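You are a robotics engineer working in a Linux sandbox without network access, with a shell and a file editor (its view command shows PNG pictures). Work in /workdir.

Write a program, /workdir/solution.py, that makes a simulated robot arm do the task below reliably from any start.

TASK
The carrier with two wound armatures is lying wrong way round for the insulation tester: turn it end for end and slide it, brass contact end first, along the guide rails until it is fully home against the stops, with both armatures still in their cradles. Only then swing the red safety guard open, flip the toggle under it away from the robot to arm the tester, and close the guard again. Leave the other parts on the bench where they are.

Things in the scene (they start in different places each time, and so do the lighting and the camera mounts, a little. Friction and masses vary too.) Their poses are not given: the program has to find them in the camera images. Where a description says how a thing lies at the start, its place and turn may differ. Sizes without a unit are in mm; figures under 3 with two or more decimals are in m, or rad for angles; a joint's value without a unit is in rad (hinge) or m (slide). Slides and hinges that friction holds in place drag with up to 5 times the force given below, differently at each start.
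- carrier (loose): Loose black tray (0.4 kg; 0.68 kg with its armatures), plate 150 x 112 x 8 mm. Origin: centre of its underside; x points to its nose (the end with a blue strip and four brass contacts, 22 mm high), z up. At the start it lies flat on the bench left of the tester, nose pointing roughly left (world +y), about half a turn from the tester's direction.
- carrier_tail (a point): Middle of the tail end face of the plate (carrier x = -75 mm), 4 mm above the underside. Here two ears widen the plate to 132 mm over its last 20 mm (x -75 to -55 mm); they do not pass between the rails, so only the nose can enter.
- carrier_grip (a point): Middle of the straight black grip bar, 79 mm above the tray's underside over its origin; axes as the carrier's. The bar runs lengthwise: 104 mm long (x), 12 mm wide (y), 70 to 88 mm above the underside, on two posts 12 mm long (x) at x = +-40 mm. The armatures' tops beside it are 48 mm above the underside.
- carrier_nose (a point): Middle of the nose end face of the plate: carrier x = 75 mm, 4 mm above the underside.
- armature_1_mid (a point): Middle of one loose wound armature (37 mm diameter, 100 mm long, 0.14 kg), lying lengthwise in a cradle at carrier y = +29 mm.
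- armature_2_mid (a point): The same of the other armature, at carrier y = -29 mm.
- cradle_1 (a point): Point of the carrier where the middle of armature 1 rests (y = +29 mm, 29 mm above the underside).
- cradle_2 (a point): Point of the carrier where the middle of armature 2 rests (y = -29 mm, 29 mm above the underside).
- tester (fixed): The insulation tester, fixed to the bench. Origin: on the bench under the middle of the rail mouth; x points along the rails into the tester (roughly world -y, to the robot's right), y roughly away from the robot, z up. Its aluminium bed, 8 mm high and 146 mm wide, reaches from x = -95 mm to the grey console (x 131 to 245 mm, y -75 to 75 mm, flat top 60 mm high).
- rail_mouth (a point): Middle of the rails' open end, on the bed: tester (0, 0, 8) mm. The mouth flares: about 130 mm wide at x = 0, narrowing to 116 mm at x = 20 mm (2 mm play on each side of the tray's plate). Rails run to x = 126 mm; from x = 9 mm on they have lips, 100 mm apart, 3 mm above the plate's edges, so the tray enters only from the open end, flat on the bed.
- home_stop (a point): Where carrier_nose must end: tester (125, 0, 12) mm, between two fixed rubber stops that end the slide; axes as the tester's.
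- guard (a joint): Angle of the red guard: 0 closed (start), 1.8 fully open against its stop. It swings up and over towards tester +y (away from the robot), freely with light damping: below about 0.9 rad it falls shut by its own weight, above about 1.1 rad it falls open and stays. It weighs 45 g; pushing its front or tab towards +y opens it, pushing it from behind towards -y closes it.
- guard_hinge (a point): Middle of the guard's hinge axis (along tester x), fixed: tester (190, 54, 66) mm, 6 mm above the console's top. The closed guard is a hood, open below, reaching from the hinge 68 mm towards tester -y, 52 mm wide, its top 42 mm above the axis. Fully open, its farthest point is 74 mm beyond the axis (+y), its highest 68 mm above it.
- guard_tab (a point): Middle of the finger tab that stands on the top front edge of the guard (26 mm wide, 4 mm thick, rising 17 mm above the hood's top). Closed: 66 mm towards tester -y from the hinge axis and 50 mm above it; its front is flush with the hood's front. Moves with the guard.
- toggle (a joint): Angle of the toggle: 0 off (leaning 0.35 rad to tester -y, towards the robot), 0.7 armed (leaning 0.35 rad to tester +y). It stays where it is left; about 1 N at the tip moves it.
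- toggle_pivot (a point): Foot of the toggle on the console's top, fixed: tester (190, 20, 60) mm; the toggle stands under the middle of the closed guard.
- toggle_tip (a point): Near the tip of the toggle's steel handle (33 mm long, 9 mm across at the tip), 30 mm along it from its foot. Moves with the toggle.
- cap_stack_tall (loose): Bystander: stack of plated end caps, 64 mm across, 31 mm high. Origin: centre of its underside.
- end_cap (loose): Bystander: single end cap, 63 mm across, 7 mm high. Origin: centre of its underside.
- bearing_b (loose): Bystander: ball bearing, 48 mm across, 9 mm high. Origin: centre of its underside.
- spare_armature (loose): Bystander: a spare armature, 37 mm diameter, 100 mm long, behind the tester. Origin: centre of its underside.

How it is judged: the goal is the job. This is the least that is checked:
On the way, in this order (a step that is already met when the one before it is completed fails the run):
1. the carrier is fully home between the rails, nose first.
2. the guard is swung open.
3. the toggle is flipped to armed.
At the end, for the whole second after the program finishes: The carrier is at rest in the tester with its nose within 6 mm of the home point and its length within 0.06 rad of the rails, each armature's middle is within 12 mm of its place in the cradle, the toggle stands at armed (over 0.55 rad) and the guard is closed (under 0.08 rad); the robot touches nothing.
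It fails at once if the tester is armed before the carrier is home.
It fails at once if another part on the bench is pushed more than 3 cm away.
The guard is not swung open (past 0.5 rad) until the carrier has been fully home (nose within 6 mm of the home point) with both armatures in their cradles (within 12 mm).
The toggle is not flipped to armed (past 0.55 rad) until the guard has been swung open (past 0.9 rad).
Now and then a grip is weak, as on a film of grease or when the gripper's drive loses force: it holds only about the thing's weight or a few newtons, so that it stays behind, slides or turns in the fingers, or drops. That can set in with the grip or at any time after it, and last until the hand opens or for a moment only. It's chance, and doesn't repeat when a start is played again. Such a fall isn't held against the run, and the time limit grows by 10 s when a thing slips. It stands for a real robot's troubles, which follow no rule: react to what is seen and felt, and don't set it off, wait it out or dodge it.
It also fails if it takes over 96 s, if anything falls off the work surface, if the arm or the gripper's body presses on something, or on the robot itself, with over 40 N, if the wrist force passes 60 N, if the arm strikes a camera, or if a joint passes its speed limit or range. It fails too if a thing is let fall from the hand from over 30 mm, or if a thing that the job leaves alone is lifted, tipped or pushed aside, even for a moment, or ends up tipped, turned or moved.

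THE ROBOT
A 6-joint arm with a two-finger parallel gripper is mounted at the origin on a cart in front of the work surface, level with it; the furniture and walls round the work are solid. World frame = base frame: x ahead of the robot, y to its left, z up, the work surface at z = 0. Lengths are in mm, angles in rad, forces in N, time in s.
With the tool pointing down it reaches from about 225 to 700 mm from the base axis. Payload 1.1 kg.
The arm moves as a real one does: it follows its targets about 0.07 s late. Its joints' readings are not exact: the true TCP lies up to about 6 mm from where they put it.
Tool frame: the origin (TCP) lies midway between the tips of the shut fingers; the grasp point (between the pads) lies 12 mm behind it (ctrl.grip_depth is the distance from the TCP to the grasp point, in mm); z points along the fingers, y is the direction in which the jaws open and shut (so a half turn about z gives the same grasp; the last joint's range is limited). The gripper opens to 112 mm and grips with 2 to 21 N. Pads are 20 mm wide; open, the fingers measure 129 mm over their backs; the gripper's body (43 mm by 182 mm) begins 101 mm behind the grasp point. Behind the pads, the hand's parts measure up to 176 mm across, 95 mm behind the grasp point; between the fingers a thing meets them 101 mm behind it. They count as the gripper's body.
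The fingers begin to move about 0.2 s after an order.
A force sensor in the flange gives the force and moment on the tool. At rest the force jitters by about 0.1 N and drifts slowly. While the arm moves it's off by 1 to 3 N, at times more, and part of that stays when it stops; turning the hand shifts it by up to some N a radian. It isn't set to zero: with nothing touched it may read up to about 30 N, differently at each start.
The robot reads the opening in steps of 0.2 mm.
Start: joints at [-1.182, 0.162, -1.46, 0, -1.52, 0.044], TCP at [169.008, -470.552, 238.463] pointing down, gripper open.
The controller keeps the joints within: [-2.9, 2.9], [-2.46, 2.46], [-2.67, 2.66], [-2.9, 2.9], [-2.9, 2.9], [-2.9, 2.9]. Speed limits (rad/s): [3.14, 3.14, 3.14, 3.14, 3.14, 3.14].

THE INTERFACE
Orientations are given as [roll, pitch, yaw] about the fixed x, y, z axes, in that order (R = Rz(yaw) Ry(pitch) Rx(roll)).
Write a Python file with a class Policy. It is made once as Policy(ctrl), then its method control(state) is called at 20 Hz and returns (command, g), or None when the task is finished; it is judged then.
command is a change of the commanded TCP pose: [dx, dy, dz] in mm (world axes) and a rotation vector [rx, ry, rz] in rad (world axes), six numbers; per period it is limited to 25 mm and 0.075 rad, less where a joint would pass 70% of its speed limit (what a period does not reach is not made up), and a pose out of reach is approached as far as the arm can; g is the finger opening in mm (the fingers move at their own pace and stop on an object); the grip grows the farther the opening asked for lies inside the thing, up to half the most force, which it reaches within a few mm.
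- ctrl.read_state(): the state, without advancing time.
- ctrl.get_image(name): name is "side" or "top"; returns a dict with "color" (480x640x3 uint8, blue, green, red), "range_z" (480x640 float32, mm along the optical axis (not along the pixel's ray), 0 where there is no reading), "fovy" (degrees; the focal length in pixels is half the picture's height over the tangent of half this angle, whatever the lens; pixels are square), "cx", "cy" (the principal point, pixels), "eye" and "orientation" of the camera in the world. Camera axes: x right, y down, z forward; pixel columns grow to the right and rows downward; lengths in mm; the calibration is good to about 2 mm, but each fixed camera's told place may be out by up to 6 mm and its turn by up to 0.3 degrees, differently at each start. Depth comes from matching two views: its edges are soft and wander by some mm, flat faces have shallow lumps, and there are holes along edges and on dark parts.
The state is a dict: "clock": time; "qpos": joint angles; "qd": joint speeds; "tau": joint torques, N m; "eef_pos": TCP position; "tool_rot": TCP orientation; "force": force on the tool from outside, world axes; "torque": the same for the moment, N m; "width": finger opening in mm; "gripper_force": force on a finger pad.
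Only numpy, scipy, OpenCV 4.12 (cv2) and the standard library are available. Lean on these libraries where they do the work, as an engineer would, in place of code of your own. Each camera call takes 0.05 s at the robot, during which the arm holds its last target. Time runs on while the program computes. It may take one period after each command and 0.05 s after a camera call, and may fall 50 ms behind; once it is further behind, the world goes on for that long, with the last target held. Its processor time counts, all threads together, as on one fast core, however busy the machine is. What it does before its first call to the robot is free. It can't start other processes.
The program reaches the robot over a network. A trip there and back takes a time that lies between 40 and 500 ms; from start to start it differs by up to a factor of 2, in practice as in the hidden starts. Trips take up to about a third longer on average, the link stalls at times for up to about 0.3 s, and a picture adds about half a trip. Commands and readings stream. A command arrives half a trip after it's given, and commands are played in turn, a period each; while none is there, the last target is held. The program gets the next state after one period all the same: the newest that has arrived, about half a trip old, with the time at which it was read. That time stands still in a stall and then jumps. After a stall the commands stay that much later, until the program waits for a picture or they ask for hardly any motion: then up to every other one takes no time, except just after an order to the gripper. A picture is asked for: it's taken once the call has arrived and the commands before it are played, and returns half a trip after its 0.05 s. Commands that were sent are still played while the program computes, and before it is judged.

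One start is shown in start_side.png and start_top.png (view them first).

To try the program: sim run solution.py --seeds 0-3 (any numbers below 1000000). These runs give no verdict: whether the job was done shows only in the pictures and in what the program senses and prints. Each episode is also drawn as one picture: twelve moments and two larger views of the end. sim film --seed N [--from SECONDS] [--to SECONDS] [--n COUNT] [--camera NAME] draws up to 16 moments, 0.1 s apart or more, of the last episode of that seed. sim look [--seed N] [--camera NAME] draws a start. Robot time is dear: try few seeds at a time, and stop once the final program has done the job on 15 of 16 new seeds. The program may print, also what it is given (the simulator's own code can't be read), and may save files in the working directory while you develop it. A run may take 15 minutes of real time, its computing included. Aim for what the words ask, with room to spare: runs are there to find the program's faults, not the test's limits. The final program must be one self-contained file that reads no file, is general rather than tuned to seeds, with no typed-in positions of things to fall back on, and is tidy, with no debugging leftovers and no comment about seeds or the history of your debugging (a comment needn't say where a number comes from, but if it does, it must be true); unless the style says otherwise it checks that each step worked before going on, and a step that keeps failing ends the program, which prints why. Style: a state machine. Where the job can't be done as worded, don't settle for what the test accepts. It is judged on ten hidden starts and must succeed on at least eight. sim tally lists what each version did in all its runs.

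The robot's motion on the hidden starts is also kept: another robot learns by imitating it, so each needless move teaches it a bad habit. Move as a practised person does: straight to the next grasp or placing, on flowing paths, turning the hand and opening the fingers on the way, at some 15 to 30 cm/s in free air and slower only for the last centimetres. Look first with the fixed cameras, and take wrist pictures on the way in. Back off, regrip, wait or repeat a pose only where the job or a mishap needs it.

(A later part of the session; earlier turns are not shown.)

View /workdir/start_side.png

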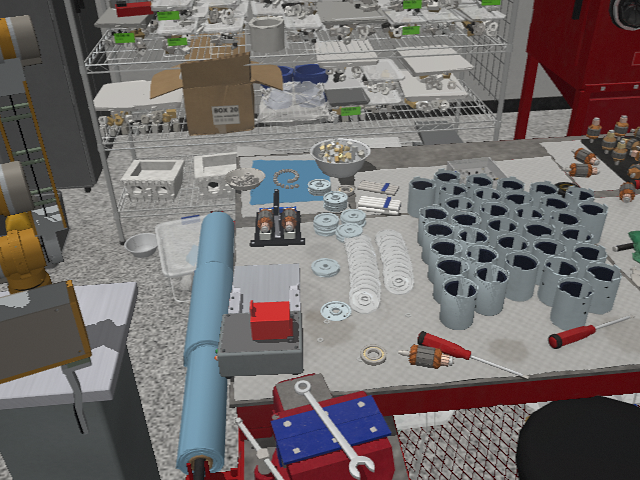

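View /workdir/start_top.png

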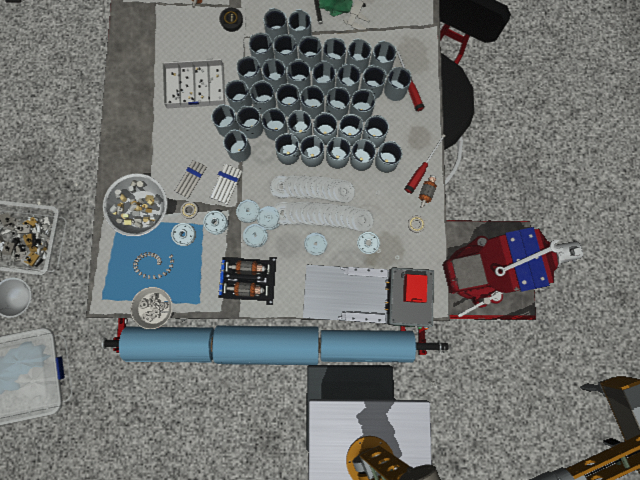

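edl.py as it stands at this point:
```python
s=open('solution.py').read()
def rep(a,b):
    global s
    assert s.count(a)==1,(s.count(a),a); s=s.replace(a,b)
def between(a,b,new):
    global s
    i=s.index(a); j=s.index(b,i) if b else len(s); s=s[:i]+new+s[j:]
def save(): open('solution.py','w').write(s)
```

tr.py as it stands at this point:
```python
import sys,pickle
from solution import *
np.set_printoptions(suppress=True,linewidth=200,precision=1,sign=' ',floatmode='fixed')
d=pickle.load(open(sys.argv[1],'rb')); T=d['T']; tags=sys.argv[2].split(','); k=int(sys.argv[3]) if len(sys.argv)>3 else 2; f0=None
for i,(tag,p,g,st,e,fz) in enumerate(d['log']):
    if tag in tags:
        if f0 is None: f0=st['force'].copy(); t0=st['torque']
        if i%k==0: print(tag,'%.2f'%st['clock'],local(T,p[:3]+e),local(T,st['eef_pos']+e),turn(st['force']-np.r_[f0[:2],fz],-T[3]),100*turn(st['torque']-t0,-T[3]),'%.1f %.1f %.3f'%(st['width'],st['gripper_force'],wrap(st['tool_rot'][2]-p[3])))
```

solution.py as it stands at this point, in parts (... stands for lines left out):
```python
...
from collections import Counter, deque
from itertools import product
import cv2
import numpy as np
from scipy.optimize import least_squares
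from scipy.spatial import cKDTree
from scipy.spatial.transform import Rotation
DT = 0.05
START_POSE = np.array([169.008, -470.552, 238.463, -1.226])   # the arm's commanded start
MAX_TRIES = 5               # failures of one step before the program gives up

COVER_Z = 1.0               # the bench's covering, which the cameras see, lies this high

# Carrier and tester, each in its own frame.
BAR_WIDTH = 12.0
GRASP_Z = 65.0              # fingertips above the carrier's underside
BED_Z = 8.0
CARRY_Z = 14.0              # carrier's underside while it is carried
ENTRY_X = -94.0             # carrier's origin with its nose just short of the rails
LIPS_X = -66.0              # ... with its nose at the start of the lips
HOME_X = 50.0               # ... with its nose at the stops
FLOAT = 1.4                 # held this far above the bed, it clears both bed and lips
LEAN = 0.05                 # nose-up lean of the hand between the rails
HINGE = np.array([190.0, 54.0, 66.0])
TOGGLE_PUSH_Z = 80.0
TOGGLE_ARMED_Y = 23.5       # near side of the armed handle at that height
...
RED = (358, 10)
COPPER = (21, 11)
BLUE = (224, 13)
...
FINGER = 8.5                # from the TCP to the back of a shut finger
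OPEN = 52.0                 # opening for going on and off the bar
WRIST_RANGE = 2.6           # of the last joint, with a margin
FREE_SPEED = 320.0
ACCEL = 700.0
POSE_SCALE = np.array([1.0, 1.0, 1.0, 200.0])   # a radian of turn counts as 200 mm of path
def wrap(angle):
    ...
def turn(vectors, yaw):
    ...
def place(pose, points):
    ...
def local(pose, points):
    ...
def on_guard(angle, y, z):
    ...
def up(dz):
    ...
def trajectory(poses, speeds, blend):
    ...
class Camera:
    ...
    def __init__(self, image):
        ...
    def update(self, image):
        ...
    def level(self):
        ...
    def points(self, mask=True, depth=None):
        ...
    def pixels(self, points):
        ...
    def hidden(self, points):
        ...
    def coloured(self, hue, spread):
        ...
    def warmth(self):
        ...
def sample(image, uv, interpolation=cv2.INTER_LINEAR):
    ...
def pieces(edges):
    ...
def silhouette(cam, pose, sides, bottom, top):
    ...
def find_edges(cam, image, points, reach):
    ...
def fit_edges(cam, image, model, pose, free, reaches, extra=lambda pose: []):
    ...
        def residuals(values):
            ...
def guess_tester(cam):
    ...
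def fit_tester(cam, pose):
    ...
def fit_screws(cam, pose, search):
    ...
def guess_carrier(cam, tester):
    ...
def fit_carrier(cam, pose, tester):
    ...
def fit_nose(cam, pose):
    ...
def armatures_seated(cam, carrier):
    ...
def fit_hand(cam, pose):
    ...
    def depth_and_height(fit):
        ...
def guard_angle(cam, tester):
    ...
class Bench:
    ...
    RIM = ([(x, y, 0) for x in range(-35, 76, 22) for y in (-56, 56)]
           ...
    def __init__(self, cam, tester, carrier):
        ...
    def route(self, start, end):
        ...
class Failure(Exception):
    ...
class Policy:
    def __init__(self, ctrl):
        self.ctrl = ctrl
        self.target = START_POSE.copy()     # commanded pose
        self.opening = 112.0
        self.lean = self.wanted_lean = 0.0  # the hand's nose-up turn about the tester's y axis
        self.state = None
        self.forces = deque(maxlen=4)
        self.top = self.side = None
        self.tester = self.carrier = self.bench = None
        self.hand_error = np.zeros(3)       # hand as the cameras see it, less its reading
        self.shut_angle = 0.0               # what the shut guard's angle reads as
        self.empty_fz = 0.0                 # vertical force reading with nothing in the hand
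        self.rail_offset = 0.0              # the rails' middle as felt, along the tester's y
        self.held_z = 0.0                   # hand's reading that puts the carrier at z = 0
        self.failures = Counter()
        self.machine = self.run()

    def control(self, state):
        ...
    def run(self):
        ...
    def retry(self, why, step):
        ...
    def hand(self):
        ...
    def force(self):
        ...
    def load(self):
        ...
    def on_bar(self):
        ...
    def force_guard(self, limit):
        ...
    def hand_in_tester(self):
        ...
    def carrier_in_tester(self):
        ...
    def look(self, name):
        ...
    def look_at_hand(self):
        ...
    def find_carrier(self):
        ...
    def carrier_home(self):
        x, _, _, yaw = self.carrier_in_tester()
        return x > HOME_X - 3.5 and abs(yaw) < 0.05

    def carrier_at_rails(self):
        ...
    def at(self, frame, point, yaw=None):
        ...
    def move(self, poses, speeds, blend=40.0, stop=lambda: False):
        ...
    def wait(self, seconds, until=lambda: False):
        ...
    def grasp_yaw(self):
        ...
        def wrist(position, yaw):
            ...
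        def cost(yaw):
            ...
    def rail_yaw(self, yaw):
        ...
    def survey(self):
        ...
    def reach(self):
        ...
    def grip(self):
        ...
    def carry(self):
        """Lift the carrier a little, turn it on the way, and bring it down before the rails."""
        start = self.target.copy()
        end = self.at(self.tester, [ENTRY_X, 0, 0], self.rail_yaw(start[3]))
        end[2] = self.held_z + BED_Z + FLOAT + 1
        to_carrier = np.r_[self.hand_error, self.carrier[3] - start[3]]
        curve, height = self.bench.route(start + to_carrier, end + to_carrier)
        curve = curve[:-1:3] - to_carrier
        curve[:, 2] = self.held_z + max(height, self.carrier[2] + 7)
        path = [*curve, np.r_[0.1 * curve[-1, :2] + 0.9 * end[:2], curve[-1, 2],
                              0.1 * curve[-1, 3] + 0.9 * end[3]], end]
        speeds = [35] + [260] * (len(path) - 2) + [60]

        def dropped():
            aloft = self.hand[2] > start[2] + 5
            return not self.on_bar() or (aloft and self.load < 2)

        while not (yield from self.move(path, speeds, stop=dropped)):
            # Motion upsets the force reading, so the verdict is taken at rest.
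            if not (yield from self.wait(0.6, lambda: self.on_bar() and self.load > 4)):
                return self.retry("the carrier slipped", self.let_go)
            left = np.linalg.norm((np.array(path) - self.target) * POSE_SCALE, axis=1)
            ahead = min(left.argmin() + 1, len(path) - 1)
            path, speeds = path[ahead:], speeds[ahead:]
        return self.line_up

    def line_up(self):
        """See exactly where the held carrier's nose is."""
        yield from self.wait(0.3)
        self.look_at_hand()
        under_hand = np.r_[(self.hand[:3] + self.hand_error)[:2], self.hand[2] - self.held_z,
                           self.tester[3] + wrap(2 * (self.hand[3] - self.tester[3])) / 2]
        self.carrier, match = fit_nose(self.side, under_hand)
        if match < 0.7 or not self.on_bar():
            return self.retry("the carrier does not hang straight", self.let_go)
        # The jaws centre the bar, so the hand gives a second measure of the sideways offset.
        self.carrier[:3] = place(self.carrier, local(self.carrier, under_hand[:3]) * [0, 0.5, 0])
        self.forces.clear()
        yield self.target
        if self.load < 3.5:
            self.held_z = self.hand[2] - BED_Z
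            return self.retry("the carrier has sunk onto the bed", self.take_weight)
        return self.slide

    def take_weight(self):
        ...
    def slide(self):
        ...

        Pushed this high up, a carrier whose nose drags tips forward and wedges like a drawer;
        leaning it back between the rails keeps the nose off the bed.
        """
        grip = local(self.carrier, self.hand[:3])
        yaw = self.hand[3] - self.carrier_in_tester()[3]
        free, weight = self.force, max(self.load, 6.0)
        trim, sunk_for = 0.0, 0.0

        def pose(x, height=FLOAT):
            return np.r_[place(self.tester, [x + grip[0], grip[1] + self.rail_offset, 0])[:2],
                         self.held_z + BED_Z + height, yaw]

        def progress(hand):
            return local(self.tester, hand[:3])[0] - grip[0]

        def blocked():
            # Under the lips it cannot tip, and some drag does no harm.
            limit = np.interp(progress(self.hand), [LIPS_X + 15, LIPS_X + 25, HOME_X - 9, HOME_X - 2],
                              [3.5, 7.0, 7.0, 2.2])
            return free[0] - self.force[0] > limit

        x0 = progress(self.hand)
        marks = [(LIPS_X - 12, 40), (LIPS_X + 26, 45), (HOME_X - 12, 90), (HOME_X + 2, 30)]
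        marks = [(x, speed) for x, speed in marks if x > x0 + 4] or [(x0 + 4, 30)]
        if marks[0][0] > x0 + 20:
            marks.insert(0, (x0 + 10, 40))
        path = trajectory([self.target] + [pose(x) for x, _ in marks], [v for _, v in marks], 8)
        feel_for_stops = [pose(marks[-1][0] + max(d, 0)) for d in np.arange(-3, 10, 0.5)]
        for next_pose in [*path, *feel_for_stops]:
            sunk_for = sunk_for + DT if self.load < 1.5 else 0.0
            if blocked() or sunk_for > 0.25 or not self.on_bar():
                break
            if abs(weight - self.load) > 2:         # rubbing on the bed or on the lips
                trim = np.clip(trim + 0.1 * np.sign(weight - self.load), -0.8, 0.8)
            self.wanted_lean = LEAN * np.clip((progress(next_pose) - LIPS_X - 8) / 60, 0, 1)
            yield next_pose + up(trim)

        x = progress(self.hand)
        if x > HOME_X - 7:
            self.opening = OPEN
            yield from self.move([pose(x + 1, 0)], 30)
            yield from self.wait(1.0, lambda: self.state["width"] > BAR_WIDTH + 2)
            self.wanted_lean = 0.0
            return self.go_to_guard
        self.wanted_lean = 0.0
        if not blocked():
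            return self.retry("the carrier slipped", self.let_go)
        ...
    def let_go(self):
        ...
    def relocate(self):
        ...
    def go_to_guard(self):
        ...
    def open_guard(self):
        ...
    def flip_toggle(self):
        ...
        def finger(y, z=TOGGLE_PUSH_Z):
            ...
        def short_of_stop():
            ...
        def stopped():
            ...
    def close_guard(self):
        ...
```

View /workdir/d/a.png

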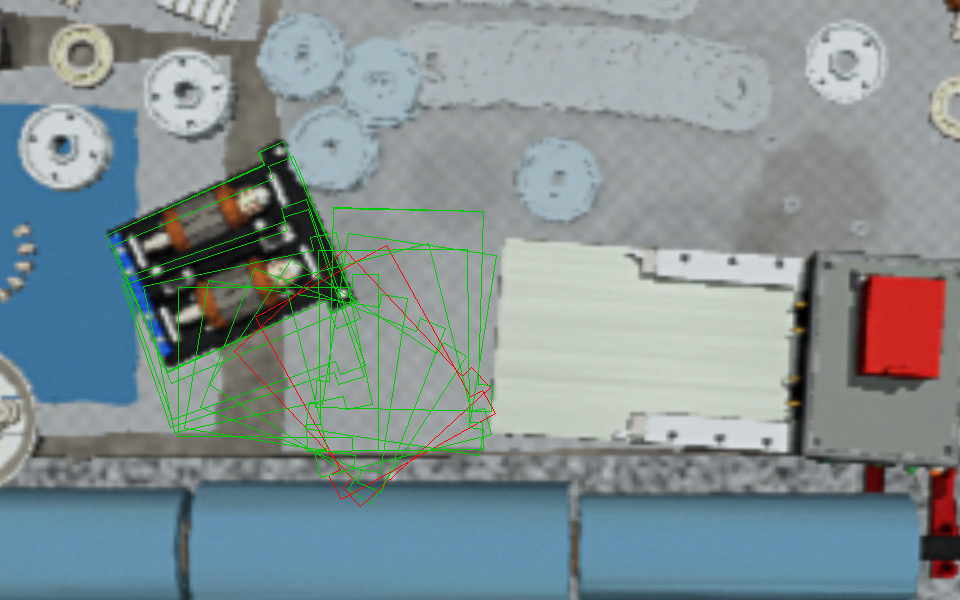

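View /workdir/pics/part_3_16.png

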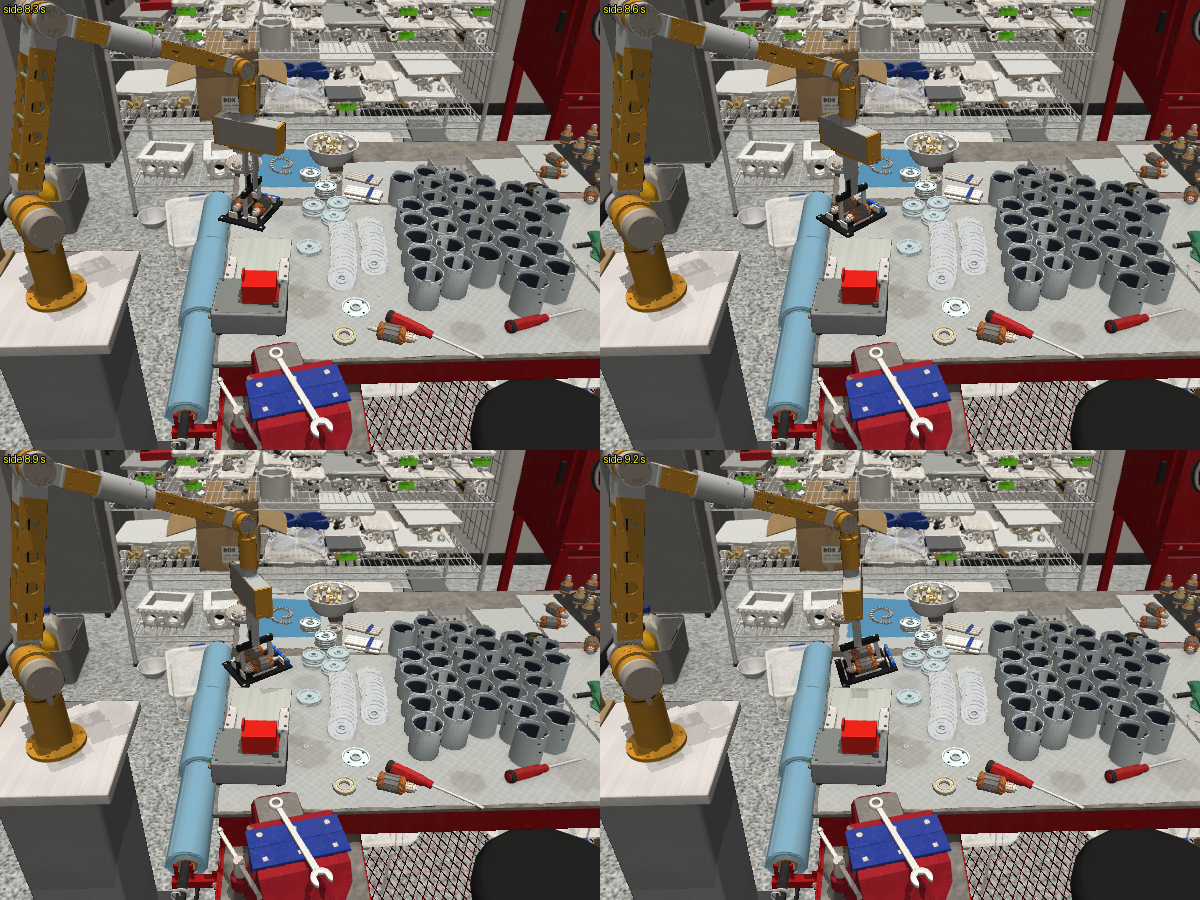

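```bash
cd /workdir && cp solution.py sol_v9.py && cat > e.py <<'E'
from edl import *
rep('''CARRY_Z = 14.0              # carrier's underside while it is carried
''','''CARRY_Z = 14.0              # carrier's underside while it is carried
OVER_BED_Z = 21.0           # ... where it swings in over the bed's edge, perhaps hanging askew
''')
rep('''        curve[:, 2] = self.held_z + max(height, self.carrier[2] + 7)
''','''        near_bed = np.interp(local(self.tester, curve[:, :3])[:, 0], [-260, -215], [0, OVER_BED_Z])
        curve[:, 2] = self.held_z + np.maximum(height, near_bed)
''')
rep('''
        def dropped():
            aloft = self.hand[2] > start[2] + 5
            return not self.on_bar() or (aloft and self.load < 2)
''','''        light = deque([False] * 3, maxlen=3)

        def dropped():
            light.append(self.hand[2] > start[2] + 5 and self.load < 2)
            return all(light) or not self.on_bar()
''')
rep('''        near_bed = np.interp(local(self.tester, curve[:, :3])[:, 0], [-260, -215], [0, OVER_BED_Z])
        curve[:, 2] = self.held_z + np.maximum(height, near_bed)
''','''        along = local(self.tester, curve[:, :3])[:, 0]
        least = np.interp(along, [-270, -215], [CARRY_Z, OVER_BED_Z])
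        curve[:, 2] = self.held_z + np.maximum(height, least)
''')
rep('''        return x > HOME_X - 3.5 and abs(yaw) < 0.05''','''        return x > HOME_X - (3.5 if self.stops_felt else 1.5) and abs(yaw) < 0.05''')
rep('''        self.failures = Counter()
''','''        self.stops_felt = False             # whether the last slide ended against the stops
        self.failures = Counter()
''')
rep('''        x = progress(self.hand)
        if x > HOME_X - 7:
''','''        x = progress(self.hand)
        self.stops_felt = x > HOME_X - 7 and blocked()
        if x > HOME_X - 7:
''')
rep('''            return self.retry("the carrier has sunk onto the bed", self.take_weight)
''','''            why = "the carrier has sunk onto the bed"
            return self.retry(why, self.let_go if self.failures[why] % 2 else self.take_weight)
''')
save()
E
python3 e.py; cat inj_tail.py; python3 tr.py d/r_7170.pkl slide 1 | tail -45; cat solution.py dbg_tail.py > dbg.py; sim run dbg.py --seeds 16 | grep -v -e fit_tester -e guard_angle
```

```text

class Policy(Policy):
    t0=None; done=False
    def control(s,st):
        r=super().control(st)
        if r is None: return r
        if s.tag==TAG and s.t0 is None: s.t0=st['clock']
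        if s.t0 is not None and not s.done and st['clock']>s.t0+DELAY:
            if r[1]>5: s.done=True
            else: return r[0],12.6
        return r
slide 19.87 [-42.4  -0.6  74.3] [-55.6  -0.3  74.4] [-0.5  0.4 -6.0] [ 2.0  3.0 -0.7] 11.9 10.5 -0.001
slide 19.90 [-39.1  -0.6  74.3] [-54.2  -0.3  74.4] [-0.2  0.2 -6.1] [-0.4  1.0  0.4] 11.9 10.5 -0.001
slide 19.95 [-35.4  -0.6  74.3] [-52.2  -0.3  74.4] [-0.2  0.3 -6.0] [ 2.4  3.6 -0.7] 11.9 10.5 -0.000
slide 20.02 [-31.1  -0.6  74.3] [-49.4  -0.2  74.4] [-1.0  0.7 -6.1] [ 2.0  4.1 -0.6] 11.9 10.5 -0.000
slide 20.07 [-26.6  -0.6  74.3] [-47.3  -0.1  74.4] [-0.1  0.7 -6.7] [ 0.3  3.9 -0.4] 11.9 10.5 0.000
slide 20.10 [-22.1  -0.6  74.3] [-45.8   0.1  74.4] [-0.1  0.3 -5.7] [ 5.4  2.7  0.2] 11.9 10.5 0.000
slide 20.16 [-17.7  -0.6  74.3] [-43.0  -0.1  74.5] [-0.6  0.1 -5.7] [ 2.5  6.4  0.4] 11.9 10.5 0.000
slide 20.20 [-13.2  -0.6  74.3] [-40.9  -0.5  74.6] [-0.9  0.4 -5.9] [-2.7 15.9 -0.8] 11.9 10.5 -0.000
slide 20.27 [-8.7 -0.6 74.3] [-37.3  -0.9  74.7] [-2.4  0.1 -5.7] [-7.4 40.6  0.5] 11.9 10.5 0.003
slide 20.31 [-4.3 -0.6 74.3] [-33.1  -0.8  74.7] [-0.4  1.0 -4.2] [-3.7 21.1 -1.4] 11.9 10.5 0.003
slide 20.37 [ 0.2 -0.6 74.3] [-27.2  -0.6  74.8] [-0.4  0.4 -5.0] [-5.8 18.0 -1.2] 11.9 10.5 0.002
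slide 20.42 [ 4.7 -0.6 74.3] [-22.4  -0.5  74.8] [-1.0  0.2 -5.0] [-2.9 22.0 -2.2] 11.9 10.5 0.002
slide 20.47 [ 9.1 -0.6 74.3] [-17.6  -0.5  74.7] [-1.3  0.7 -5.2] [-1.0 21.4  0.1] 11.9 10.5 0.001
slide 20.48 [13.6 -0.6 74.3] [-16.0  -0.5  74.7] [-0.6  0.5 -5.5] [-2.5 21.6 -0.7] 11.9 10.5 0.001
slide 20.54 [18.0 -0.6 74.3] [-10.4  -0.5  74.6] [-0.8  0.4 -4.8] [-1.0 21.1 -2.3] 11.9 10.5 0.000
slide 20.62 [22.5 -0.6 74.3] [-3.3 -0.5 74.5] [-0.8 -0.2 -4.6] [-3.9 22.7 -0.1] 11.9 10.5 -0.000
slide 20.66 [27.0 -0.6 74.3] [ 0.4 -0.5 74.5] [-0.7  0.4 -5.2] [-2.0 25.0  0.6] 11.9 10.5 -0.000
slide 20.72 [31.4 -0.6 74.3] [ 5.8 -0.6 74.5] [-0.8  0.2 -4.4] [-0.8 25.4  0.6] 11.9 10.5 -0.000
slide 20.73 [35.2 -0.6 74.3] [ 7.4 -0.7 74.5] [-1.0 -0.2 -4.8] [-4.6 25.9  0.5] 11.9 10.5 -0.000
slide 20.82 [38.3 -0.6 74.3] [14.9 -0.6 74.5] [-0.5 -0.2 -5.0] [-2.6 26.7  0.2] 11.9 10.5 -0.000
slide 20.87 [41.0 -0.6 74.3] [19.5 -0.6 74.5] [-0.5  0.7 -5.5] [-0.4 24.9  0.9] 11.9 10.5 -0.000
slide 20.92 [43.1 -0.6 74.3] [24.0 -0.6 74.5] [-0.2  1.1 -5.2] [-2.4 26.6  0.2] 11.9 10.5 -0.000
slide 20.96 [44.9 -0.6 74.3] [27.7 -0.6 74.4] [-0.1  0.7 -5.4] [-1.0 26.9 -0.2] 11.9 10.5 -0.000
slide 21.02 [46.5 -0.6 74.3] [32.7 -0.5 74.5] [ 0.0  0.0 -4.9] [-3.0 22.3  0.4] 11.9 10.5 -0.000
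slide 21.07 [48.0 -0.6 74.3] [36.4 -0.5 74.5] [-0.5 -0.3 -5.0] [-1.3 24.6 -0.9] 11.9 10.5 -0.001
slide 21.12 [49.4 -0.6 74.3] [39.5 -0.5 74.4] [-0.6 -0.2 -5.1] [-2.1 22.8  2.0] 11.9 10.5 -0.001
slide 21.17 [50.9 -0.6 74.3] [42.1 -0.5 74.4] [-0.8 -0.3 -4.6] [-1.4 22.6  1.6] 11.9 10.5 -0.001
slide 21.21 [51.8 -0.6 74.3] [43.9 -0.5 74.4] [-0.5 -0.0 -4.8] [-0.3 23.0  0.7] 11.9 10.5 -0.001
slide 21.27 [51.8 -0.6 74.3] [45.7 -0.5 74.4] [-0.5  0.3 -4.7] [-1.6 23.7  0.1] 11.9 10.5 -0.001
slide 21.32 [51.8 -0.6 74.4] [47.3 -0.5 74.9] [ 0.5 -0.1 -0.5] [ 0.6 -1.0  2.1] 12.2 0.0 0.001
slide 21.35 [51.8 -0.6 74.5] [48.4 -0.4 76.1] [ 0.7  0.2  1.3] [ 0.9 -1.2  1.2] 12.4 0.0 0.002
slide 21.42 [51.8 -0.6 74.6] [50.4 -0.3 76.7] [ 0.6 -0.5 -0.2] [ 0.6 -1.8  2.5] 12.6 0.0 0.001
slide 21.47 [51.8 -0.6 74.7] [51.3 -0.2 76.8] [-1.0 -0.7  0.1] [-17.6  16.4  -0.9] 12.6 0.5 0.000
slide 21.52 [51.8 -0.6 74.8] [51.7 -0.2 76.7] [-0.1 -1.1  0.8] [-22.9  10.9  -0.7] 12.6 0.6 0.000
slide 21.57 [51.8 -0.6 74.9] [51.8 -0.2 76.5] [-0.5 -1.3  1.0] [-23.8   6.2  -1.5] 12.6 0.6 0.001
slide 21.61 [52.3 -0.6 75.0] [51.9 -0.2 76.4] [-0.7 -0.9  1.1] [-24.6   1.1  -0.6] 12.6 0.6 0.001
slide 21.66 [52.4 -0.6 74.5] [51.9 -0.2 76.2] [-0.3 -0.8  1.1] [-21.6   0.4   1.1] 12.6 0.6 0.001
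slide 21.71 [52.8 -0.6 73.4] [51.9 -0.2 76.1] [-0.0 -1.0  1.1] [-20.1  -1.2   0.5] 12.6 0.5 0.000
slide 21.74 [52.9 -0.6 72.9] [51.9 -0.2 76.1] [-0.1 -0.8  0.9] [-16.9  -1.2   0.7] 12.6 0.5 0.000
slide 21.81 [52.9 -0.6 72.9] [51.9 -0.2 76.0] [-0.3 -0.6  0.9] [-16.3  -0.2   0.0] 12.6 0.4 0.000
slide 21.85 [52.9 -0.6 72.9] [51.9 -0.2 75.9] [-0.7 -0.7  0.9] [-14.8   3.2   0.9] 12.6 0.4 0.000
slide 21.92 [52.9 -0.6 72.9] [52.1 -0.2 75.7] [-0.7 -0.7  0.8] [-13.3   6.3  -0.2] 12.6 0.4 0.000
slide 21.96 [52.9 -0.6 72.9] [52.3 -0.2 75.4] [-0.3 -1.0  1.3] [-19.0   5.3   0.0] 12.6 0.4 0.000
slide 22.01 [52.9 -0.6 72.9] [52.6 -0.2 74.8] [-0.3 -1.2  0.8] [-16.8   2.5   2.3] 12.6 0.4 0.000
slide 22.05 [52.9 -0.6 72.9] [52.8 -0.1 74.3] [-0.1 -0.9  0.2] [-3.9  0.7  1.6] 12.7 0.0 0.000
seed 16: ran (34.42 s, 0.39 s of it while the program computed)
  peaks (forces smoothed over 0.04 s; joint_speed as a share of its limit): {'wrist_N': 10.71, 'joint_speed': 0.38}
  printed:
      0.0 survey
        fit_carrier (array([504.65, 388.45,   0.  ,   1.99]), np.float64(1.0))
      0.0 reach [0. 0. 0.] C [-299.16   43.3     0.   -265.29] H [ 578.46 -235.05  235.46] load -7.8
      5.7 grip [-0.95 -9.46 -0.29] C [-299.16   43.3     0.   -265.29] H [-289.84   42.59   64.4 ] load -7.8
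      6.5 carry [-0.95 -9.46 -0.29] C [-299.16   43.3     0.   -265.29] H [-299.53   41.05   64.81] load -0.2
        route 14.0 [-56.94  25.3   -3.83   0.91]
     10.4 line_up [-0.95 -9.46 -0.29] C [-299.16   43.3     0.   -265.29] H [-98.6   -2.99  85.08] load 6.1
        fit_nose (array([447.28, 188.22,  10.92,  -1.64]), np.float64(1.0))
     11.0 slide [-3.09 -8.28 -0.04] C [-95.6   -1.59  10.92  -0.28] H [-94.38  -2.16  75.74] load 5.1
    12.1 s: the carrier slipped; trying again.
     12.1 let_go [-3.09 -8.28 -0.04] C [-95.6   -1.59  10.92  -0.28] H [-58.42  -0.43  75.58] load 0.9
     12.9 relocate [-3.09 -8.28 -0.04] C [-95.6   -1.59  10.92  -0.28] H [-44.09  -0.23  75.23] load -0.0
        fit_carrier (array([445.44, 142.2 ,   8.  ,  -1.64]), np.float64(1.0))
     14.8 reach [-3.09 -8.28 -0.04] C [-49.55   0.4    8.    -0.06] H [186.26 -30.16 176.08] load -0.0
     17.1 grip [-3.08 -8.15 -0.22] C [-49.55   0.4    8.    -0.06] H [-49.58   0.41  72.62] load -0.5
     17.9 take_weight [-3.08 -8.15 -0.22] C [-49.55   0.4    8.    -0.06] H [-49.17  -0.34  72.68] load -0.1
     19.3 line_up [-3.08 -8.15 -0.22] C [-49.55   0.4    8.    -0.06] H [-85.35  -1.69  74.95] load 6.3
        fit_nose (array([449.24, 188.51,  10.5 ,  -1.64]), np.float64(1.0))
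     19.9 slide [-2.03 -8.81 -0.02] C [-96.02   0.69  10.5    0.01] H [-93.4    0.56  75.45] load 6.0
     23.2 go_to_guard [-2.03 -8.81 -0.02] C [-96.02   0.69  10.5    0.01] H [55.76  0.36 75.18] load 2.8
        fit_carrier (array([437.11,  42.25,   8.  ,  -1.65]), np.float64(0.9))
     24.9 open_guard [-2.03 -8.81 -0.02] C [50.73 -1.34  8.   -1.1 ] H [190.95 -33.31  99.62] load 0.2
     27.3 flip_toggle [-4.43 -6.79 -0.65] C [50.73 -1.34  8.   -1.1 ] H [188.11  84.85 158.32] load 0.1
     29.4 close_guard [-4.43 -6.79 -0.65] C [50.73 -1.34  8.   -1.1 ] H [190.66  14.3   79.54] load -3.9
    Done: carrier home, tester armed, guard shut.
    d/r_7170.pkl
seed 16 drawn, picture: /workdir/pics/film_56_16.png
1 run
```

```bash
cd /workdir && python3 tr.py d/r_7170.pkl carry,line_up,slide,let_go 1 > d/t.txt; sed -n 1,130p d/t.txt | awk 'NR>70 || NR%3==0'
```

```text
carry 6.67 [-299.4   40.6   71.0] [-299.5   41.0   64.8] [-0.4 -0.5 -0.3] [-8.2  6.0 -2.2] 11.9 10.5 -0.004
carry 6.82 [-297.5   31.8   78.7] [-299.5   41.1   64.8] [-0.2 -0.1 -1.3] [ 0.1 -1.5 -3.3] 11.9 10.5 0.009
carry 6.97 [-292.7   12.3   78.8] [-298.2   39.7   69.1] [-1.4  1.2 -6.4] [  4.9  26.9   6.8] 11.9 10.5 0.047
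carry 7.12 [-284.8   -5.1   78.8] [-293.1   29.7   75.8] [ 0.2  0.9 -5.8] [  6.7 -12.4   0.4] 11.9 10.5 0.087
carry 7.26 [-278.3  -13.7   78.8] [-288.1    9.0   76.4] [ 0.7  0.6 -6.8] [ 1.4 -0.9  0.2] 11.9 10.5 0.114
carry 7.42 [-266.4  -24.5   79.2] [-281.7  -10.7   76.2] [-0.2  0.4 -6.4] [-0.2 -1.2  4.2] 11.9 10.5 0.173
carry 7.58 [-253.3  -31.0   80.1] [-274.2  -17.2   77.1] [-0.5  0.9 -5.5] [ 3.2  2.4  4.6] 11.9 10.5 0.242
carry 7.72 [-238.9  -35.3   81.6] [-262.2  -28.7   77.5] [ 0.2  2.6 -6.3] [-2.1 -3.5  6.7] 11.9 10.5 0.298
carry 7.87 [-225.3  -36.9   83.2] [-249.2  -35.6   78.6] [ 0.5  1.3 -5.6] [-1.6 -8.6  9.1] 11.9 10.5 0.321
carry 7.94 [-212.5  -37.1   84.4] [-242.3  -37.5   79.5] [-0.5  1.6 -6.9] [-5.3 -4.8  9.3] 11.9 10.5 0.415
carry 8.17 [-200.5  -36.1   85.1] [-222.7  -39.3   81.8] [ 1.8  0.4 -5.9] [-27.8 -37.2  10.4] 11.9 10.5 0.373
carry 8.32 [-188.9  -34.6   85.6] [-220.3  -38.0   83.2] [-1.6  0.9 -5.1] [-14.8   4.8  10.9] 11.9 10.5 0.456
carry 8.47 [-178.2  -32.5   85.8] [-204.9  -39.0   83.9] [-0.1  1.4 -7.2] [-14.1 -15.6  13.1] 11.9 10.5 0.450
carry 8.62 [-168.2  -29.9   85.8] [-192.9  -36.5   84.4] [ 0.1  2.4 -4.9] [-17.0 -17.1  11.3] 11.9 10.5 0.458
carry 8.78 [-158.4  -27.2   85.8] [-181.7  -33.7   84.9] [ 1.4  3.2 -6.8] [-18.5 -17.0  11.5] 11.9 10.5 0.448
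carry 8.82 [-149.3  -24.3   85.8] [-178.3  -33.0   85.0] [ 2.2  3.9 -5.8] [-16.3 -22.6  12.2] 11.9 10.5 0.575
carry 9.07 [-141.1  -21.3   85.8] [-161.7  -28.6   85.1] [ 1.9  3.8 -6.2] [-20.0 -24.1   6.3] 11.9 10.5 0.461
carry 9.22 [-133.0  -18.1   85.8] [-155.5  -28.0   85.1] [ 1.9  2.3 -6.3] [-27.9 -20.7   3.2] 11.9 10.5 0.509
carry 9.37 [-125.1  -15.0   85.8] [-147.2  -25.1   85.1] [ 3.0  2.4 -5.8] [-31.0 -21.2   2.9] 11.9 10.5 0.517
carry 9.51 [-118.0  -11.9   85.8] [-138.6  -21.4   85.1] [ 3.4  2.9 -6.0] [-33.5 -21.0  -0.8] 11.9 10.5 0.523
carry 9.68 [-111.8   -8.9   85.8] [-129.0  -17.2   85.2] [ 3.8  2.4 -6.5] [-37.8 -19.8  -5.3] 11.9 10.5 0.498
carry 9.82 [-105.7   -5.8   85.8] [-121.5  -14.1   85.2] [ 4.2  2.6 -6.1] [-40.4 -15.4  -9.9] 11.9 10.5 0.500
carry 9.95 [-99.7  -2.8  85.8] [-115.8  -11.5   85.2] [ 3.3  2.0 -5.7] [-41.9 -11.3 -11.0] 11.9 10.5 0.528
carry 10.07 [-96.8  -1.4  83.3] [-111.0   -9.1   85.2] [ 4.8  1.6 -6.6] [-42.9  -6.7 -15.3] 11.9 10.5 0.470
carry 10.12 [-95.7  -0.9  81.0] [-108.6   -8.0   85.2] [ 4.0  1.2 -6.5] [-41.5  -6.0 -16.0] 11.9 10.5 0.427
carry 10.18 [-95.0  -0.5  78.9] [-106.6   -7.0   85.2] [ 4.1  0.4 -6.5] [-42.0  -5.4 -15.5] 11.9 10.5 0.386
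carry 10.22 [-94.5  -0.2  77.0] [-104.5   -5.9   85.2] [ 4.4 -0.4 -6.7] [-44.9  -3.0 -17.9] 11.9 10.5 0.339
carry 10.28 [-94.1  -0.1  75.7] [-102.5   -4.9   85.2] [ 4.6  0.6 -6.0] [-43.9  -2.7 -18.8] 11.9 10.5 0.286
carry 10.31 [-94.0  -0.0  75.2] [-101.1   -4.3   85.2] [ 4.8  0.3 -6.0] [-42.2  -1.0 -22.1] 11.9 10.5 0.248
line_up 10.38 [-94.0  -0.0  75.2] [-98.6  -3.0  85.1] [ 4.6  0.5 -5.9] [-42.0  -1.0 -21.9] 11.9 10.5 0.171
line_up 10.43 [-94.0  -0.0  75.2] [-97.0  -2.1  84.6] [ 4.0 -1.0 -6.2] [-43.3  -2.7 -21.1] 11.9 10.5 0.122
line_up 10.46 [-94.0  -0.0  75.2] [-96.1  -1.6  84.0] [ 3.9  0.2 -5.5] [-42.8   2.7 -23.7] 11.9 10.5 0.094
line_up 10.51 [-94.0  -0.0  75.2] [-95.1  -1.0  82.9] [ 4.3  0.1 -5.6] [-42.9   0.8 -24.3] 11.9 10.5 0.060
line_up 10.57 [-94.0  -0.0  75.2] [-94.2  -0.6  80.9] [ 4.6 -0.4 -5.4] [-42.6   1.0 -22.9] 11.9 10.5 0.031
line_up 10.62 [-94.0  -0.0  75.2] [-93.6  -0.4  79.1] [ 4.9 -0.1 -5.8] [-42.8   0.8 -23.8] 11.9 10.5 0.013
line_up 10.67 [-95.0  -2.2  75.5] [-94.2  -2.6  77.9] [ 4.6  0.0 -6.1] [-42.7   1.7 -22.8] 11.9 10.5 0.003
slide 10.96 [-94.2  -2.1  75.4] [-94.4  -2.2  75.7] [ 3.9 -0.5 -5.1] [-45.2   5.2 -21.4] 11.9 10.5 -0.003
slide 11.03 [-92.3  -2.0  75.3] [-94.4  -2.1  75.7] [ 4.1 -0.4 -4.7] [-46.3   6.2 -23.0] 11.9 10.5 -0.002
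slide 11.06 [-90.3  -1.8  75.2] [-94.4  -2.1  75.7] [ 4.1 -0.3 -4.4] [-48.5   6.4 -23.3] 11.9 10.5 -0.003
slide 11.12 [-88.4  -1.6  75.1] [-94.4  -2.1  75.7] [ 4.1 -0.5 -4.1] [-48.7   5.7 -23.9] 11.9 10.5 -0.002
slide 11.17 [-86.4  -1.4  75.0] [-94.4  -2.1  75.7] [ 4.0 -0.4 -4.0] [-46.8   8.1 -23.6] 11.9 10.5 -0.002
slide 11.22 [-84.5  -1.3  74.9] [-94.5  -2.1  75.7] [ 3.6 -0.4 -3.8] [-49.2  11.7 -25.6] 11.9 10.5 0.001
slide 11.28 [-82.5  -1.1  74.9] [-94.6  -2.0  75.6] [ 4.0 -0.0 -2.4] [-51.3   9.3 -24.4] 11.9 10.5 0.005
slide 11.32 [-80.5  -1.0  74.9] [-94.0  -1.9  75.6] [ 2.0 -0.6 -2.0] [-69.9  48.2 -26.7] 11.9 10.5 0.005
slide 11.38 [-78.4  -0.8  74.9] [-92.6  -1.5  75.6] [ 1.1 -1.8 -1.8] [-77.5  57.8 -26.0] 11.9 10.5 0.005
slide 11.43 [-76.4  -0.7  75.0] [-91.1  -0.8  75.6] [ 1.1 -0.6 -1.7] [-74.9  51.9 -24.2] 11.9 10.5 0.006
slide 11.47 [-74.3  -0.7  75.0] [-88.9  -0.1  75.6] [ 1.3  0.2 -2.3] [-58.6  52.3 -31.7] 11.9 10.5 0.004
slide 11.53 [-72.1  -0.6  75.1] [-86.3   0.0  75.6] [ 1.8  0.4 -1.9] [-60.1  53.6 -28.6] 11.9 10.5 0.003
slide 11.57 [-69.9  -0.6  75.2] [-84.2   0.1  75.6] [ 2.0  0.5 -1.5] [-57.4  52.8 -28.4] 11.9 10.5 0.003
slide 11.62 [-67.7  -0.6  75.3] [-81.1   0.2  75.6] [ 1.6  0.2 -1.8] [-55.1  54.8 -29.0] 11.9 10.5 0.002
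slide 11.66 [-65.5  -0.6  75.3] [-79.4   0.3  75.6] [ 1.9 -0.1 -1.7] [-54.8  54.9 -27.2] 11.9 10.5 0.001
slide 11.72 [-63.3  -0.6  75.3] [-75.9   0.3  75.6] [ 1.8  0.3 -1.5] [-52.6  56.9 -29.2] 11.9 10.5 0.001
slide 11.78 [-61.1  -0.6  75.3] [-73.4   0.2  75.6] [ 1.9  0.8 -1.5] [-50.5  56.2 -26.1] 11.9 10.5 0.001
slide 11.81 [-58.9  -0.6  75.3] [-71.7   0.2  75.6] [ 1.7  0.5 -1.5] [-50.5  57.9 -27.2] 11.9 10.5 0.000
slide 11.85 [-56.7  -0.6  75.3] [-69.6   0.1  75.6] [ 1.9  0.3 -1.4] [-51.9  57.0 -26.7] 11.9 10.5 0.000
slide 11.93 [-54.5  -0.6  75.3] [-66.1  -0.0  75.6] [ 1.2 -0.1 -1.3] [-49.8  60.1 -23.7] 11.9 10.5 0.000
slide 11.97 [-52.3  -0.6  75.3] [-64.0  -0.1  75.6] [ 1.3 -0.1 -1.6] [-47.9  65.4 -24.8] 11.9 10.5 0.000
slide 12.02 [-50.1  -0.6  75.3] [-62.1  -0.3  75.6] [ 1.1 -0.6 -0.4] [-50.8  65.6 -21.2] 11.9 10.5 0.000
slide 12.04 [-47.8  -0.6  75.3] [-61.0  -0.3  75.6] [ 1.3 -0.9 -0.7] [-48.8  66.1 -22.9] 11.9 10.5 0.000
let_go 12.10 [-47.8  -0.6  75.3] [-58.4  -0.4  75.6] [ 1.0 -0.0 -0.8] [-47.6  69.8 -23.3] 11.9 10.5 0.001
let_go 12.18 [-47.8  -0.6  75.3] [-55.1  -0.4  75.6] [ 0.8 -0.6 -0.8] [-49.9  72.2 -25.2] 11.9 10.5 0.000
let_go 12.22 [-47.8  -0.6  75.3] [-53.0  -0.4  75.6] [ 1.0 -0.6  0.1] [-55.2  72.0 -21.6] 11.9 10.5 0.000
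let_go 12.27 [-47.8  -0.6  75.3] [-51.3  -0.3  75.6] [ 0.6 -0.3 -0.2] [-53.5  74.1 -25.0] 11.9 10.5 -0.000
let_go 12.32 [-47.8  -0.6  75.3] [-48.9  -0.3  75.6] [ 1.9 -0.3 -0.3] [-51.8  65.7 -22.7] 11.9 10.5 -0.000
let_go 12.37 [-47.8  -0.6  75.3] [-47.8  -0.3  75.6] [ 1.7 -0.7 -0.2] [-50.1  66.1 -25.4] 11.9 10.5 0.000
let_go 12.43 [-47.8  -0.6  75.3] [-47.3  -0.3  75.6] [ 1.6 -0.4 -0.1] [-51.3  61.2 -23.8] 11.9 10.5 0.001
let_go 12.47 [-47.8  -0.6  75.3] [-47.3  -0.3  75.6] [ 1.4 -0.3 -0.3] [-50.1  57.2 -23.2] 11.9 10.5 0.001
let_go 12.52 [-47.8  -0.6  75.3] [-47.3  -0.3  75.6] [ 1.7  0.1  0.2] [-48.9  53.4 -23.3] 11.9 10.5 0.001
let_go 12.57 [-47.8  -0.6  75.3] [-47.3  -0.3  75.6] [ 1.8 -0.1  0.2] [-49.0  47.4 -22.4] 11.9 10.5 0.001
let_go 12.59 [-47.8  -0.6  75.3] [-47.3  -0.3  75.6] [ 1.9 -0.2  0.3] [-48.7  46.2 -23.9] 11.9 10.5 0.001
let_go 12.59 [-47.8  -0.6  75.3] [-47.3  -0.3  75.6] [ 1.9 -0.2  0.3] [-48.7  46.2 -23.9] 11.9 10.5 0.001
let_go 12.72 [-47.8  -0.6  75.3] [-46.5  -0.4  75.5] [ 4.5 -0.1 -0.0] [-41.8   1.6 -23.4] 14.2 0.0 0.001
let_go 12.78 [-47.8  -0.6  75.3] [-45.4  -0.6  75.3] [ 5.1  0.3 -0.1] [-40.6   1.9 -23.1] 20.2 0.0 -0.001
let_go 12.81 [-47.8  -0.6  75.3] [-44.9  -0.6  75.3] [ 4.4 -0.1 -0.2] [-40.6   2.9 -23.4] 24.3 0.0 -0.002
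line_up 19.32 [-94.0  -0.0  75.1] [-85.3  -1.7  75.0] [ 4.1 -0.2 -5.8] [-46.6   6.0 -23.2] 11.9 10.5 0.003
line_up 19.38 [-94.0  -0.0  75.1] [-88.0  -1.6  74.9] [ 4.3  0.1 -6.4] [-46.3   2.4 -23.0] 11.9 10.5 0.002
line_up 19.43 [-94.0  -0.0  75.1] [-90.2  -1.2  74.9] [ 3.8  0.2 -6.1] [-43.7   5.3 -24.1] 11.9 10.5 0.001
line_up 19.48 [-94.0  -0.0  75.1] [-92.5  -0.7  74.9] [ 4.1 -0.4 -6.2] [-42.9   3.1 -23.7] 11.9 10.5 0.001
line_up 19.52 [-94.0  -0.0  75.1] [-94.2  -0.2  75.0] [ 3.9 -0.4 -6.5] [-50.5  14.6 -22.7] 11.9 10.5 0.001
line_up 19.57 [-94.0  -0.0  75.1] [-95.3   1.0  75.0] [ 3.7  1.2 -6.6] [-26.9  16.1 -23.7] 11.9 10.5 0.001
line_up 19.61 [-93.4   1.1  75.3] [-94.7   2.3  75.4] [ 4.0  0.9 -5.8] [-33.6   8.2 -24.6] 11.9 10.5 0.001
slide 19.95 [-92.5   1.0  75.2] [-93.4   0.6  75.5] [ 4.3  0.1 -6.0] [-43.0   5.5 -23.6] 11.9 10.5 0.000
slide 20.02 [-90.6   0.9  75.1] [-93.7   1.0  75.4] [ 3.7  0.3 -6.4] [-40.8   6.2 -26.1] 11.9 10.5 0.000
```

```bash
cd /workdir && cat > e.py <<'E'
from edl import *
rep('''        trim, sunk_for = 0.0, 0.0

        def pose(x, height=FLOAT):
            return np.r_[place(self.tester, [x + grip[0], grip[1] + self.rail_offset, 0])[:2],
                         self.held_z + BED_Z + height, yaw]
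''','''        sag, trim, sunk_for = 0.0, 0.0, 0.0

        def pose(x, height=FLOAT):
            return np.r_[place(self.tester, [x + grip[0], grip[1] + self.rail_offset, 0])[:2],
                         self.held_z + BED_Z + height, yaw]
''')
rep('''            if abs(weight - self.load) > 2:         # rubbing on the bed or on the lips
                trim = np.clip(trim + 0.1 * np.sign(weight - self.load), -0.8, 0.8)
''','''            if sag == 0 and self.load < weight - 2 and progress(self.hand) < LIPS_X:
                # It has met the bed, so it hangs lower in the fingers than it was gripped.
                sag = np.clip(self.hand[2] - self.held_z - BED_Z, 0, 4)
            elif abs(weight - self.load) > 2:       # rubbing on the bed or on the lips
                trim = np.clip(trim + 0.1 * np.sign(weight - self.load), -0.8, 0.6)
''')
rep('''            yield next_pose + up(trim)

''','''            yield next_pose + up(sag + trim)

        self.held_z += sag
''')
save()
E
python3 e.py; cat solution.py dbg_tail.py > dbg.py; sim run dbg.py --seeds 16 | grep -v -e fit_tester -e guard_angle;  python3 tr.py d/r_7170.pkl line_up,slide 2 | head -50
```

```text
seed 16: ran (33.16 s, 0.36 s of it while the program computed)
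  peaks (forces smoothed over 0.04 s; joint_speed as a share of its limit): {'wrist_N': 11.43, 'joint_speed': 0.4}
  printed:
      0.0 survey
        fit_carrier (array([504.65, 388.45,   0.  ,   1.99]), np.float64(1.0))
      0.0 reach [0. 0. 0.] C [-299.16   43.3     0.   -265.29] H [ 578.46 -235.05  235.46] load -7.8
      5.6 grip [ -0.96 -10.03   0.09] C [-299.16   43.3     0.   -265.29] H [-289.19   42.56   64.66] load -7.9
      6.4 carry [ -0.96 -10.03   0.09] C [-299.16   43.3     0.   -265.29] H [-299.46   40.8    64.74] load -0.3
        route 14.0 [-56.97  25.29  -3.8    0.91]
    9.6 s: the carrier slipped; trying again.
      9.6 let_go [ -0.96 -10.03   0.09] C [-299.16   43.3     0.   -265.29] H [-147.99  -10.62   95.87] load -3.2
     10.4 relocate [ -0.96 -10.03   0.09] C [-299.16   43.3     0.   -265.29] H [-142.56  -20.63   88.64] load 0.7
        fit_carrier (array([460.56, 245.94,   1.69,  -0.2 ]), np.float64(1.0))
     12.2 reach [ -0.96 -10.03   0.09] C [-154.06    8.68    1.69  143.44] H [ 89.09 -30.34 175.44] load -0.6
     14.5 grip [ -0.96 -10.03   0.09] C [-154.06    8.68    1.69  143.44] H [-153.97    8.37   66.54] load -0.1
     15.2 carry [ -0.96 -10.03   0.09] C [-154.06    8.68    1.69  143.44] H [-155.94    9.12   66.48] load -0.7
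        route 14.0 [-9.38  0.   -3.2  -0.  ]
     17.9 line_up [ -0.96 -10.03   0.09] C [-154.06    8.68    1.69  143.44] H [-93.94  -1.35  85.08] load 5.6
        fit_nose (array([447.43, 193.1 ,  10.72,  -1.64]), np.float64(0.9285714285714286))
     18.5 slide [ -3.83 -10.1    0.03] C [-100.47   -1.11   10.72   -0.2 ] H [-94.01  -1.5   75.43] load 5.5
     21.8 go_to_guard [ -3.83 -10.1    0.03] C [-100.47   -1.11   10.72   -0.2 ] H [57.11  0.86 76.16] load 5.3
        fit_carrier (array([438.1 ,  42.33,   8.  ,  -1.65]), np.float64(0.9))
     23.6 open_guard [ -3.83 -10.1    0.03] C [50.59 -0.36  8.   -0.92] H [190.5  -33.5   99.64] load -1.1
     26.0 flip_toggle [-4.44 -6.86 -0.62] C [50.59 -0.36  8.   -0.92] H [186.77  86.57 158.29] load -0.6
     28.2 close_guard [-4.44 -6.86 -0.62] C [50.59 -0.36  8.   -0.92] H [190.11  14.29  79.51] load -5.3
    Done: carrier home, tester armed, guard shut.
    d/r_7170.pkl
seed 16 drawn, picture: /workdir/pics/film_57_16.png
1 run
line_up 17.88 [-94.0  -0.0  75.2] [-93.9  -1.3  85.1] [ 0.0  0.0 -5.5] [ 0.0  0.0  0.0] 11.9 10.5 0.047
line_up 17.99 [-94.0  -0.0  75.2] [-92.8   1.1  82.4] [-0.1 -1.1 -5.1] [-2.8 -0.7  0.8] 11.9 10.5 0.005
line_up 18.11 [-94.0  -0.0  75.2] [-92.9   1.5  76.6] [-1.0 -1.1 -5.7] [-1.6  7.7  0.5] 11.9 10.5 -0.005
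line_up 18.21 [-93.7  -2.9  75.2] [-91.9  -3.1  75.8] [-0.9 -0.6 -5.8] [-3.8  3.0  1.7] 11.9 10.5 -0.005
slide 18.57 [-91.1  -2.2  74.9] [-94.0  -1.9  75.4] [-0.8 -0.4 -5.8] [-4.8  4.2  2.5] 11.9 10.5 -0.001
slide 18.68 [-87.2  -1.3  74.5] [-93.8  -2.6  75.3] [-0.9 -0.7 -5.6] [-5.3  4.8  1.5] 11.9 10.5 -0.001
slide 18.76 [-83.3  -0.7  74.3] [-93.6  -3.0  75.0] [-0.4 -1.1 -5.8] [-3.8  3.6  2.1] 11.9 10.5 0.001
slide 18.87 [-79.4  -0.4  74.2] [-93.0  -3.1  73.9] [-2.1 -1.2 -6.0] [-15.6  26.8   1.1] 11.9 10.5 0.007
slide 18.97 [-75.5  -0.4  74.2] [-88.1  -1.7  72.7] [-1.1 -1.1 -5.9] [-6.5 11.9  1.6] 11.9 10.5 0.007
slide 19.06 [-71.4  -0.4  74.2] [-82.8  -1.2  72.5] [-1.5 -0.9 -6.5] [-1.3  1.3  1.0] 11.9 10.5 0.003
slide 19.16 [-67.1  -0.4  74.2] [-77.8  -0.3  72.9] [-0.6 -0.8 -6.0] [ 2.4 -5.6  1.1] 11.9 10.5 -0.002
slide 19.27 [-62.7  -0.4  74.2] [-73.9   0.2  73.6] [-1.0 -1.1 -5.8] [-5.8  8.5  2.0] 11.9 10.5 -0.001
slide 19.38 [-58.2  -0.4  74.2] [-70.1   0.1  74.0] [-1.3 -0.4 -5.9] [-2.5  5.0 -0.1] 11.9 10.5 -0.001
slide 19.48 [-53.8  -0.4  74.2] [-66.0  -0.3  74.1] [-1.6 -0.9 -5.2] [-3.2  8.2  0.8] 11.9 10.5 0.000
slide 19.57 [-49.4  -0.4  74.2] [-62.3  -0.4  74.1] [-2.1  0.2 -6.7] [-5.9 25.2  4.6] 11.9 10.5 0.003
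slide 19.67 [-44.9  -0.4  74.2] [-59.6  -1.0  74.1] [-1.9 -0.7 -6.3] [  3.4  21.1   1.2] 11.9 10.5 0.006
slide 19.75 [-40.5  -0.4  74.2] [-55.8  -1.1  74.1] [-1.4 -0.5 -6.4] [-1.2 20.5  1.6] 11.9 10.5 0.004
slide 19.88 [-35.0  -0.4  74.2] [-49.7  -0.9  74.0] [-1.8 -1.1 -6.7] [-6.1 24.0  1.9] 11.9 10.5 0.003
slide 19.96 [-27.9  -0.4  74.2] [-45.4  -0.8  73.9] [-1.7 -0.5 -6.9] [-5.0 23.6  1.3] 11.9 10.5 0.002
slide 20.07 [-19.1  -0.4  74.2] [-40.1  -0.6  74.0] [-1.6 -0.1 -7.5] [-4.1 26.0  1.0] 11.9 10.5 0.001
slide 20.17 [-10.2  -0.4  74.2] [-34.3  -0.4  74.1] [-2.1 -1.1 -6.8] [-5.5 27.6  2.2] 11.9 10.5 0.000
slide 20.27 [-1.4 -0.4 74.2] [-26.7  -0.4  74.1] [-2.3 -0.2 -7.0] [-3.9 30.3  3.1] 11.9 10.5 0.000
slide 20.38 [ 7.5 -0.4 74.2] [-17.1  -0.4  74.1] [-1.5 -0.5 -6.4] [-4.9 30.0  4.4] 11.9 10.5 -0.000
slide 20.48 [16.3 -0.4 74.2] [-8.2 -0.5 74.0] [-2.0 -0.1 -7.6] [-4.0 30.4  3.8] 11.9 10.5 -0.000
slide 20.55 [25.2 -0.4 74.2] [-1.6 -0.5 74.0] [-1.6 -0.0 -6.7] [-3.0 34.9  3.5] 11.9 10.5 -0.000
slide 20.67 [34.0 -0.4 74.2] [ 8.6 -0.6 74.0] [-2.2 -0.4 -7.2] [-1.7 42.7  3.2] 11.9 10.5 0.000
slide 20.74 [42.1 -0.4 74.2] [15.3 -0.9 73.9] [-2.4 -0.7 -7.5] [-5.9 44.0  2.0] 11.9 10.5 -0.000
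slide 20.88 [47.8 -0.4 74.2] [27.1 -0.8 73.9] [-2.3  0.0 -8.2] [-2.6 44.8  3.2] 11.9 10.5 0.000
slide 20.97 [51.7 -0.4 74.1] [35.2 -0.8 73.9] [-2.0  0.2 -8.1] [-0.1 46.5  0.6] 11.9 10.5 0.000
slide 21.07 [54.7 -0.4 73.9] [43.6 -0.8 73.9] [-2.8 -0.7 -8.5] [-1.2 40.4  2.3] 11.9 10.5 -0.000
slide 21.18 [57.6 -0.4 73.7] [48.8 -0.7 73.9] [-3.1 -1.1 -7.9] [-3.2 43.3  2.6] 11.9 10.5 -0.000
slide 21.27 [58.5 -0.4 73.6] [52.2 -0.6 73.9] [-2.4 -0.5 -7.8] [-4.2 40.6  3.7] 11.9 10.5 -0.000
slide 21.36 [57.7 -0.4 73.4] [53.2 -0.5 73.8] [-6.3 -1.2 -8.5] [-13.6 129.0   1.2] 11.9 10.5 -0.003
slide 21.48 [55.0 -0.4 72.9] [54.8 -0.5 73.4] [-7.3 -1.0 -9.5] [ -5.2 144.1  -0.3] 11.9 10.5 -0.003
slide 21.57 [54.2 -0.4 72.8] [55.5 -0.5 73.3] [-6.3 -0.5 -9.1] [   1.3  125.6    1.7] 11.9 10.5 -0.003
slide 21.67 [54.2 -0.4 72.8] [55.4 -0.6 73.2] [-4.9 -0.2 -9.2] [  1.5  96.5   1.8] 11.9 10.5 -0.004
slide 21.75 [54.2 -0.4 72.8] [55.5 -0.6 73.4] [-3.6 -0.2 -3.8] [  2.8  32.1   0.5] 12.1 0.2 -0.004
```

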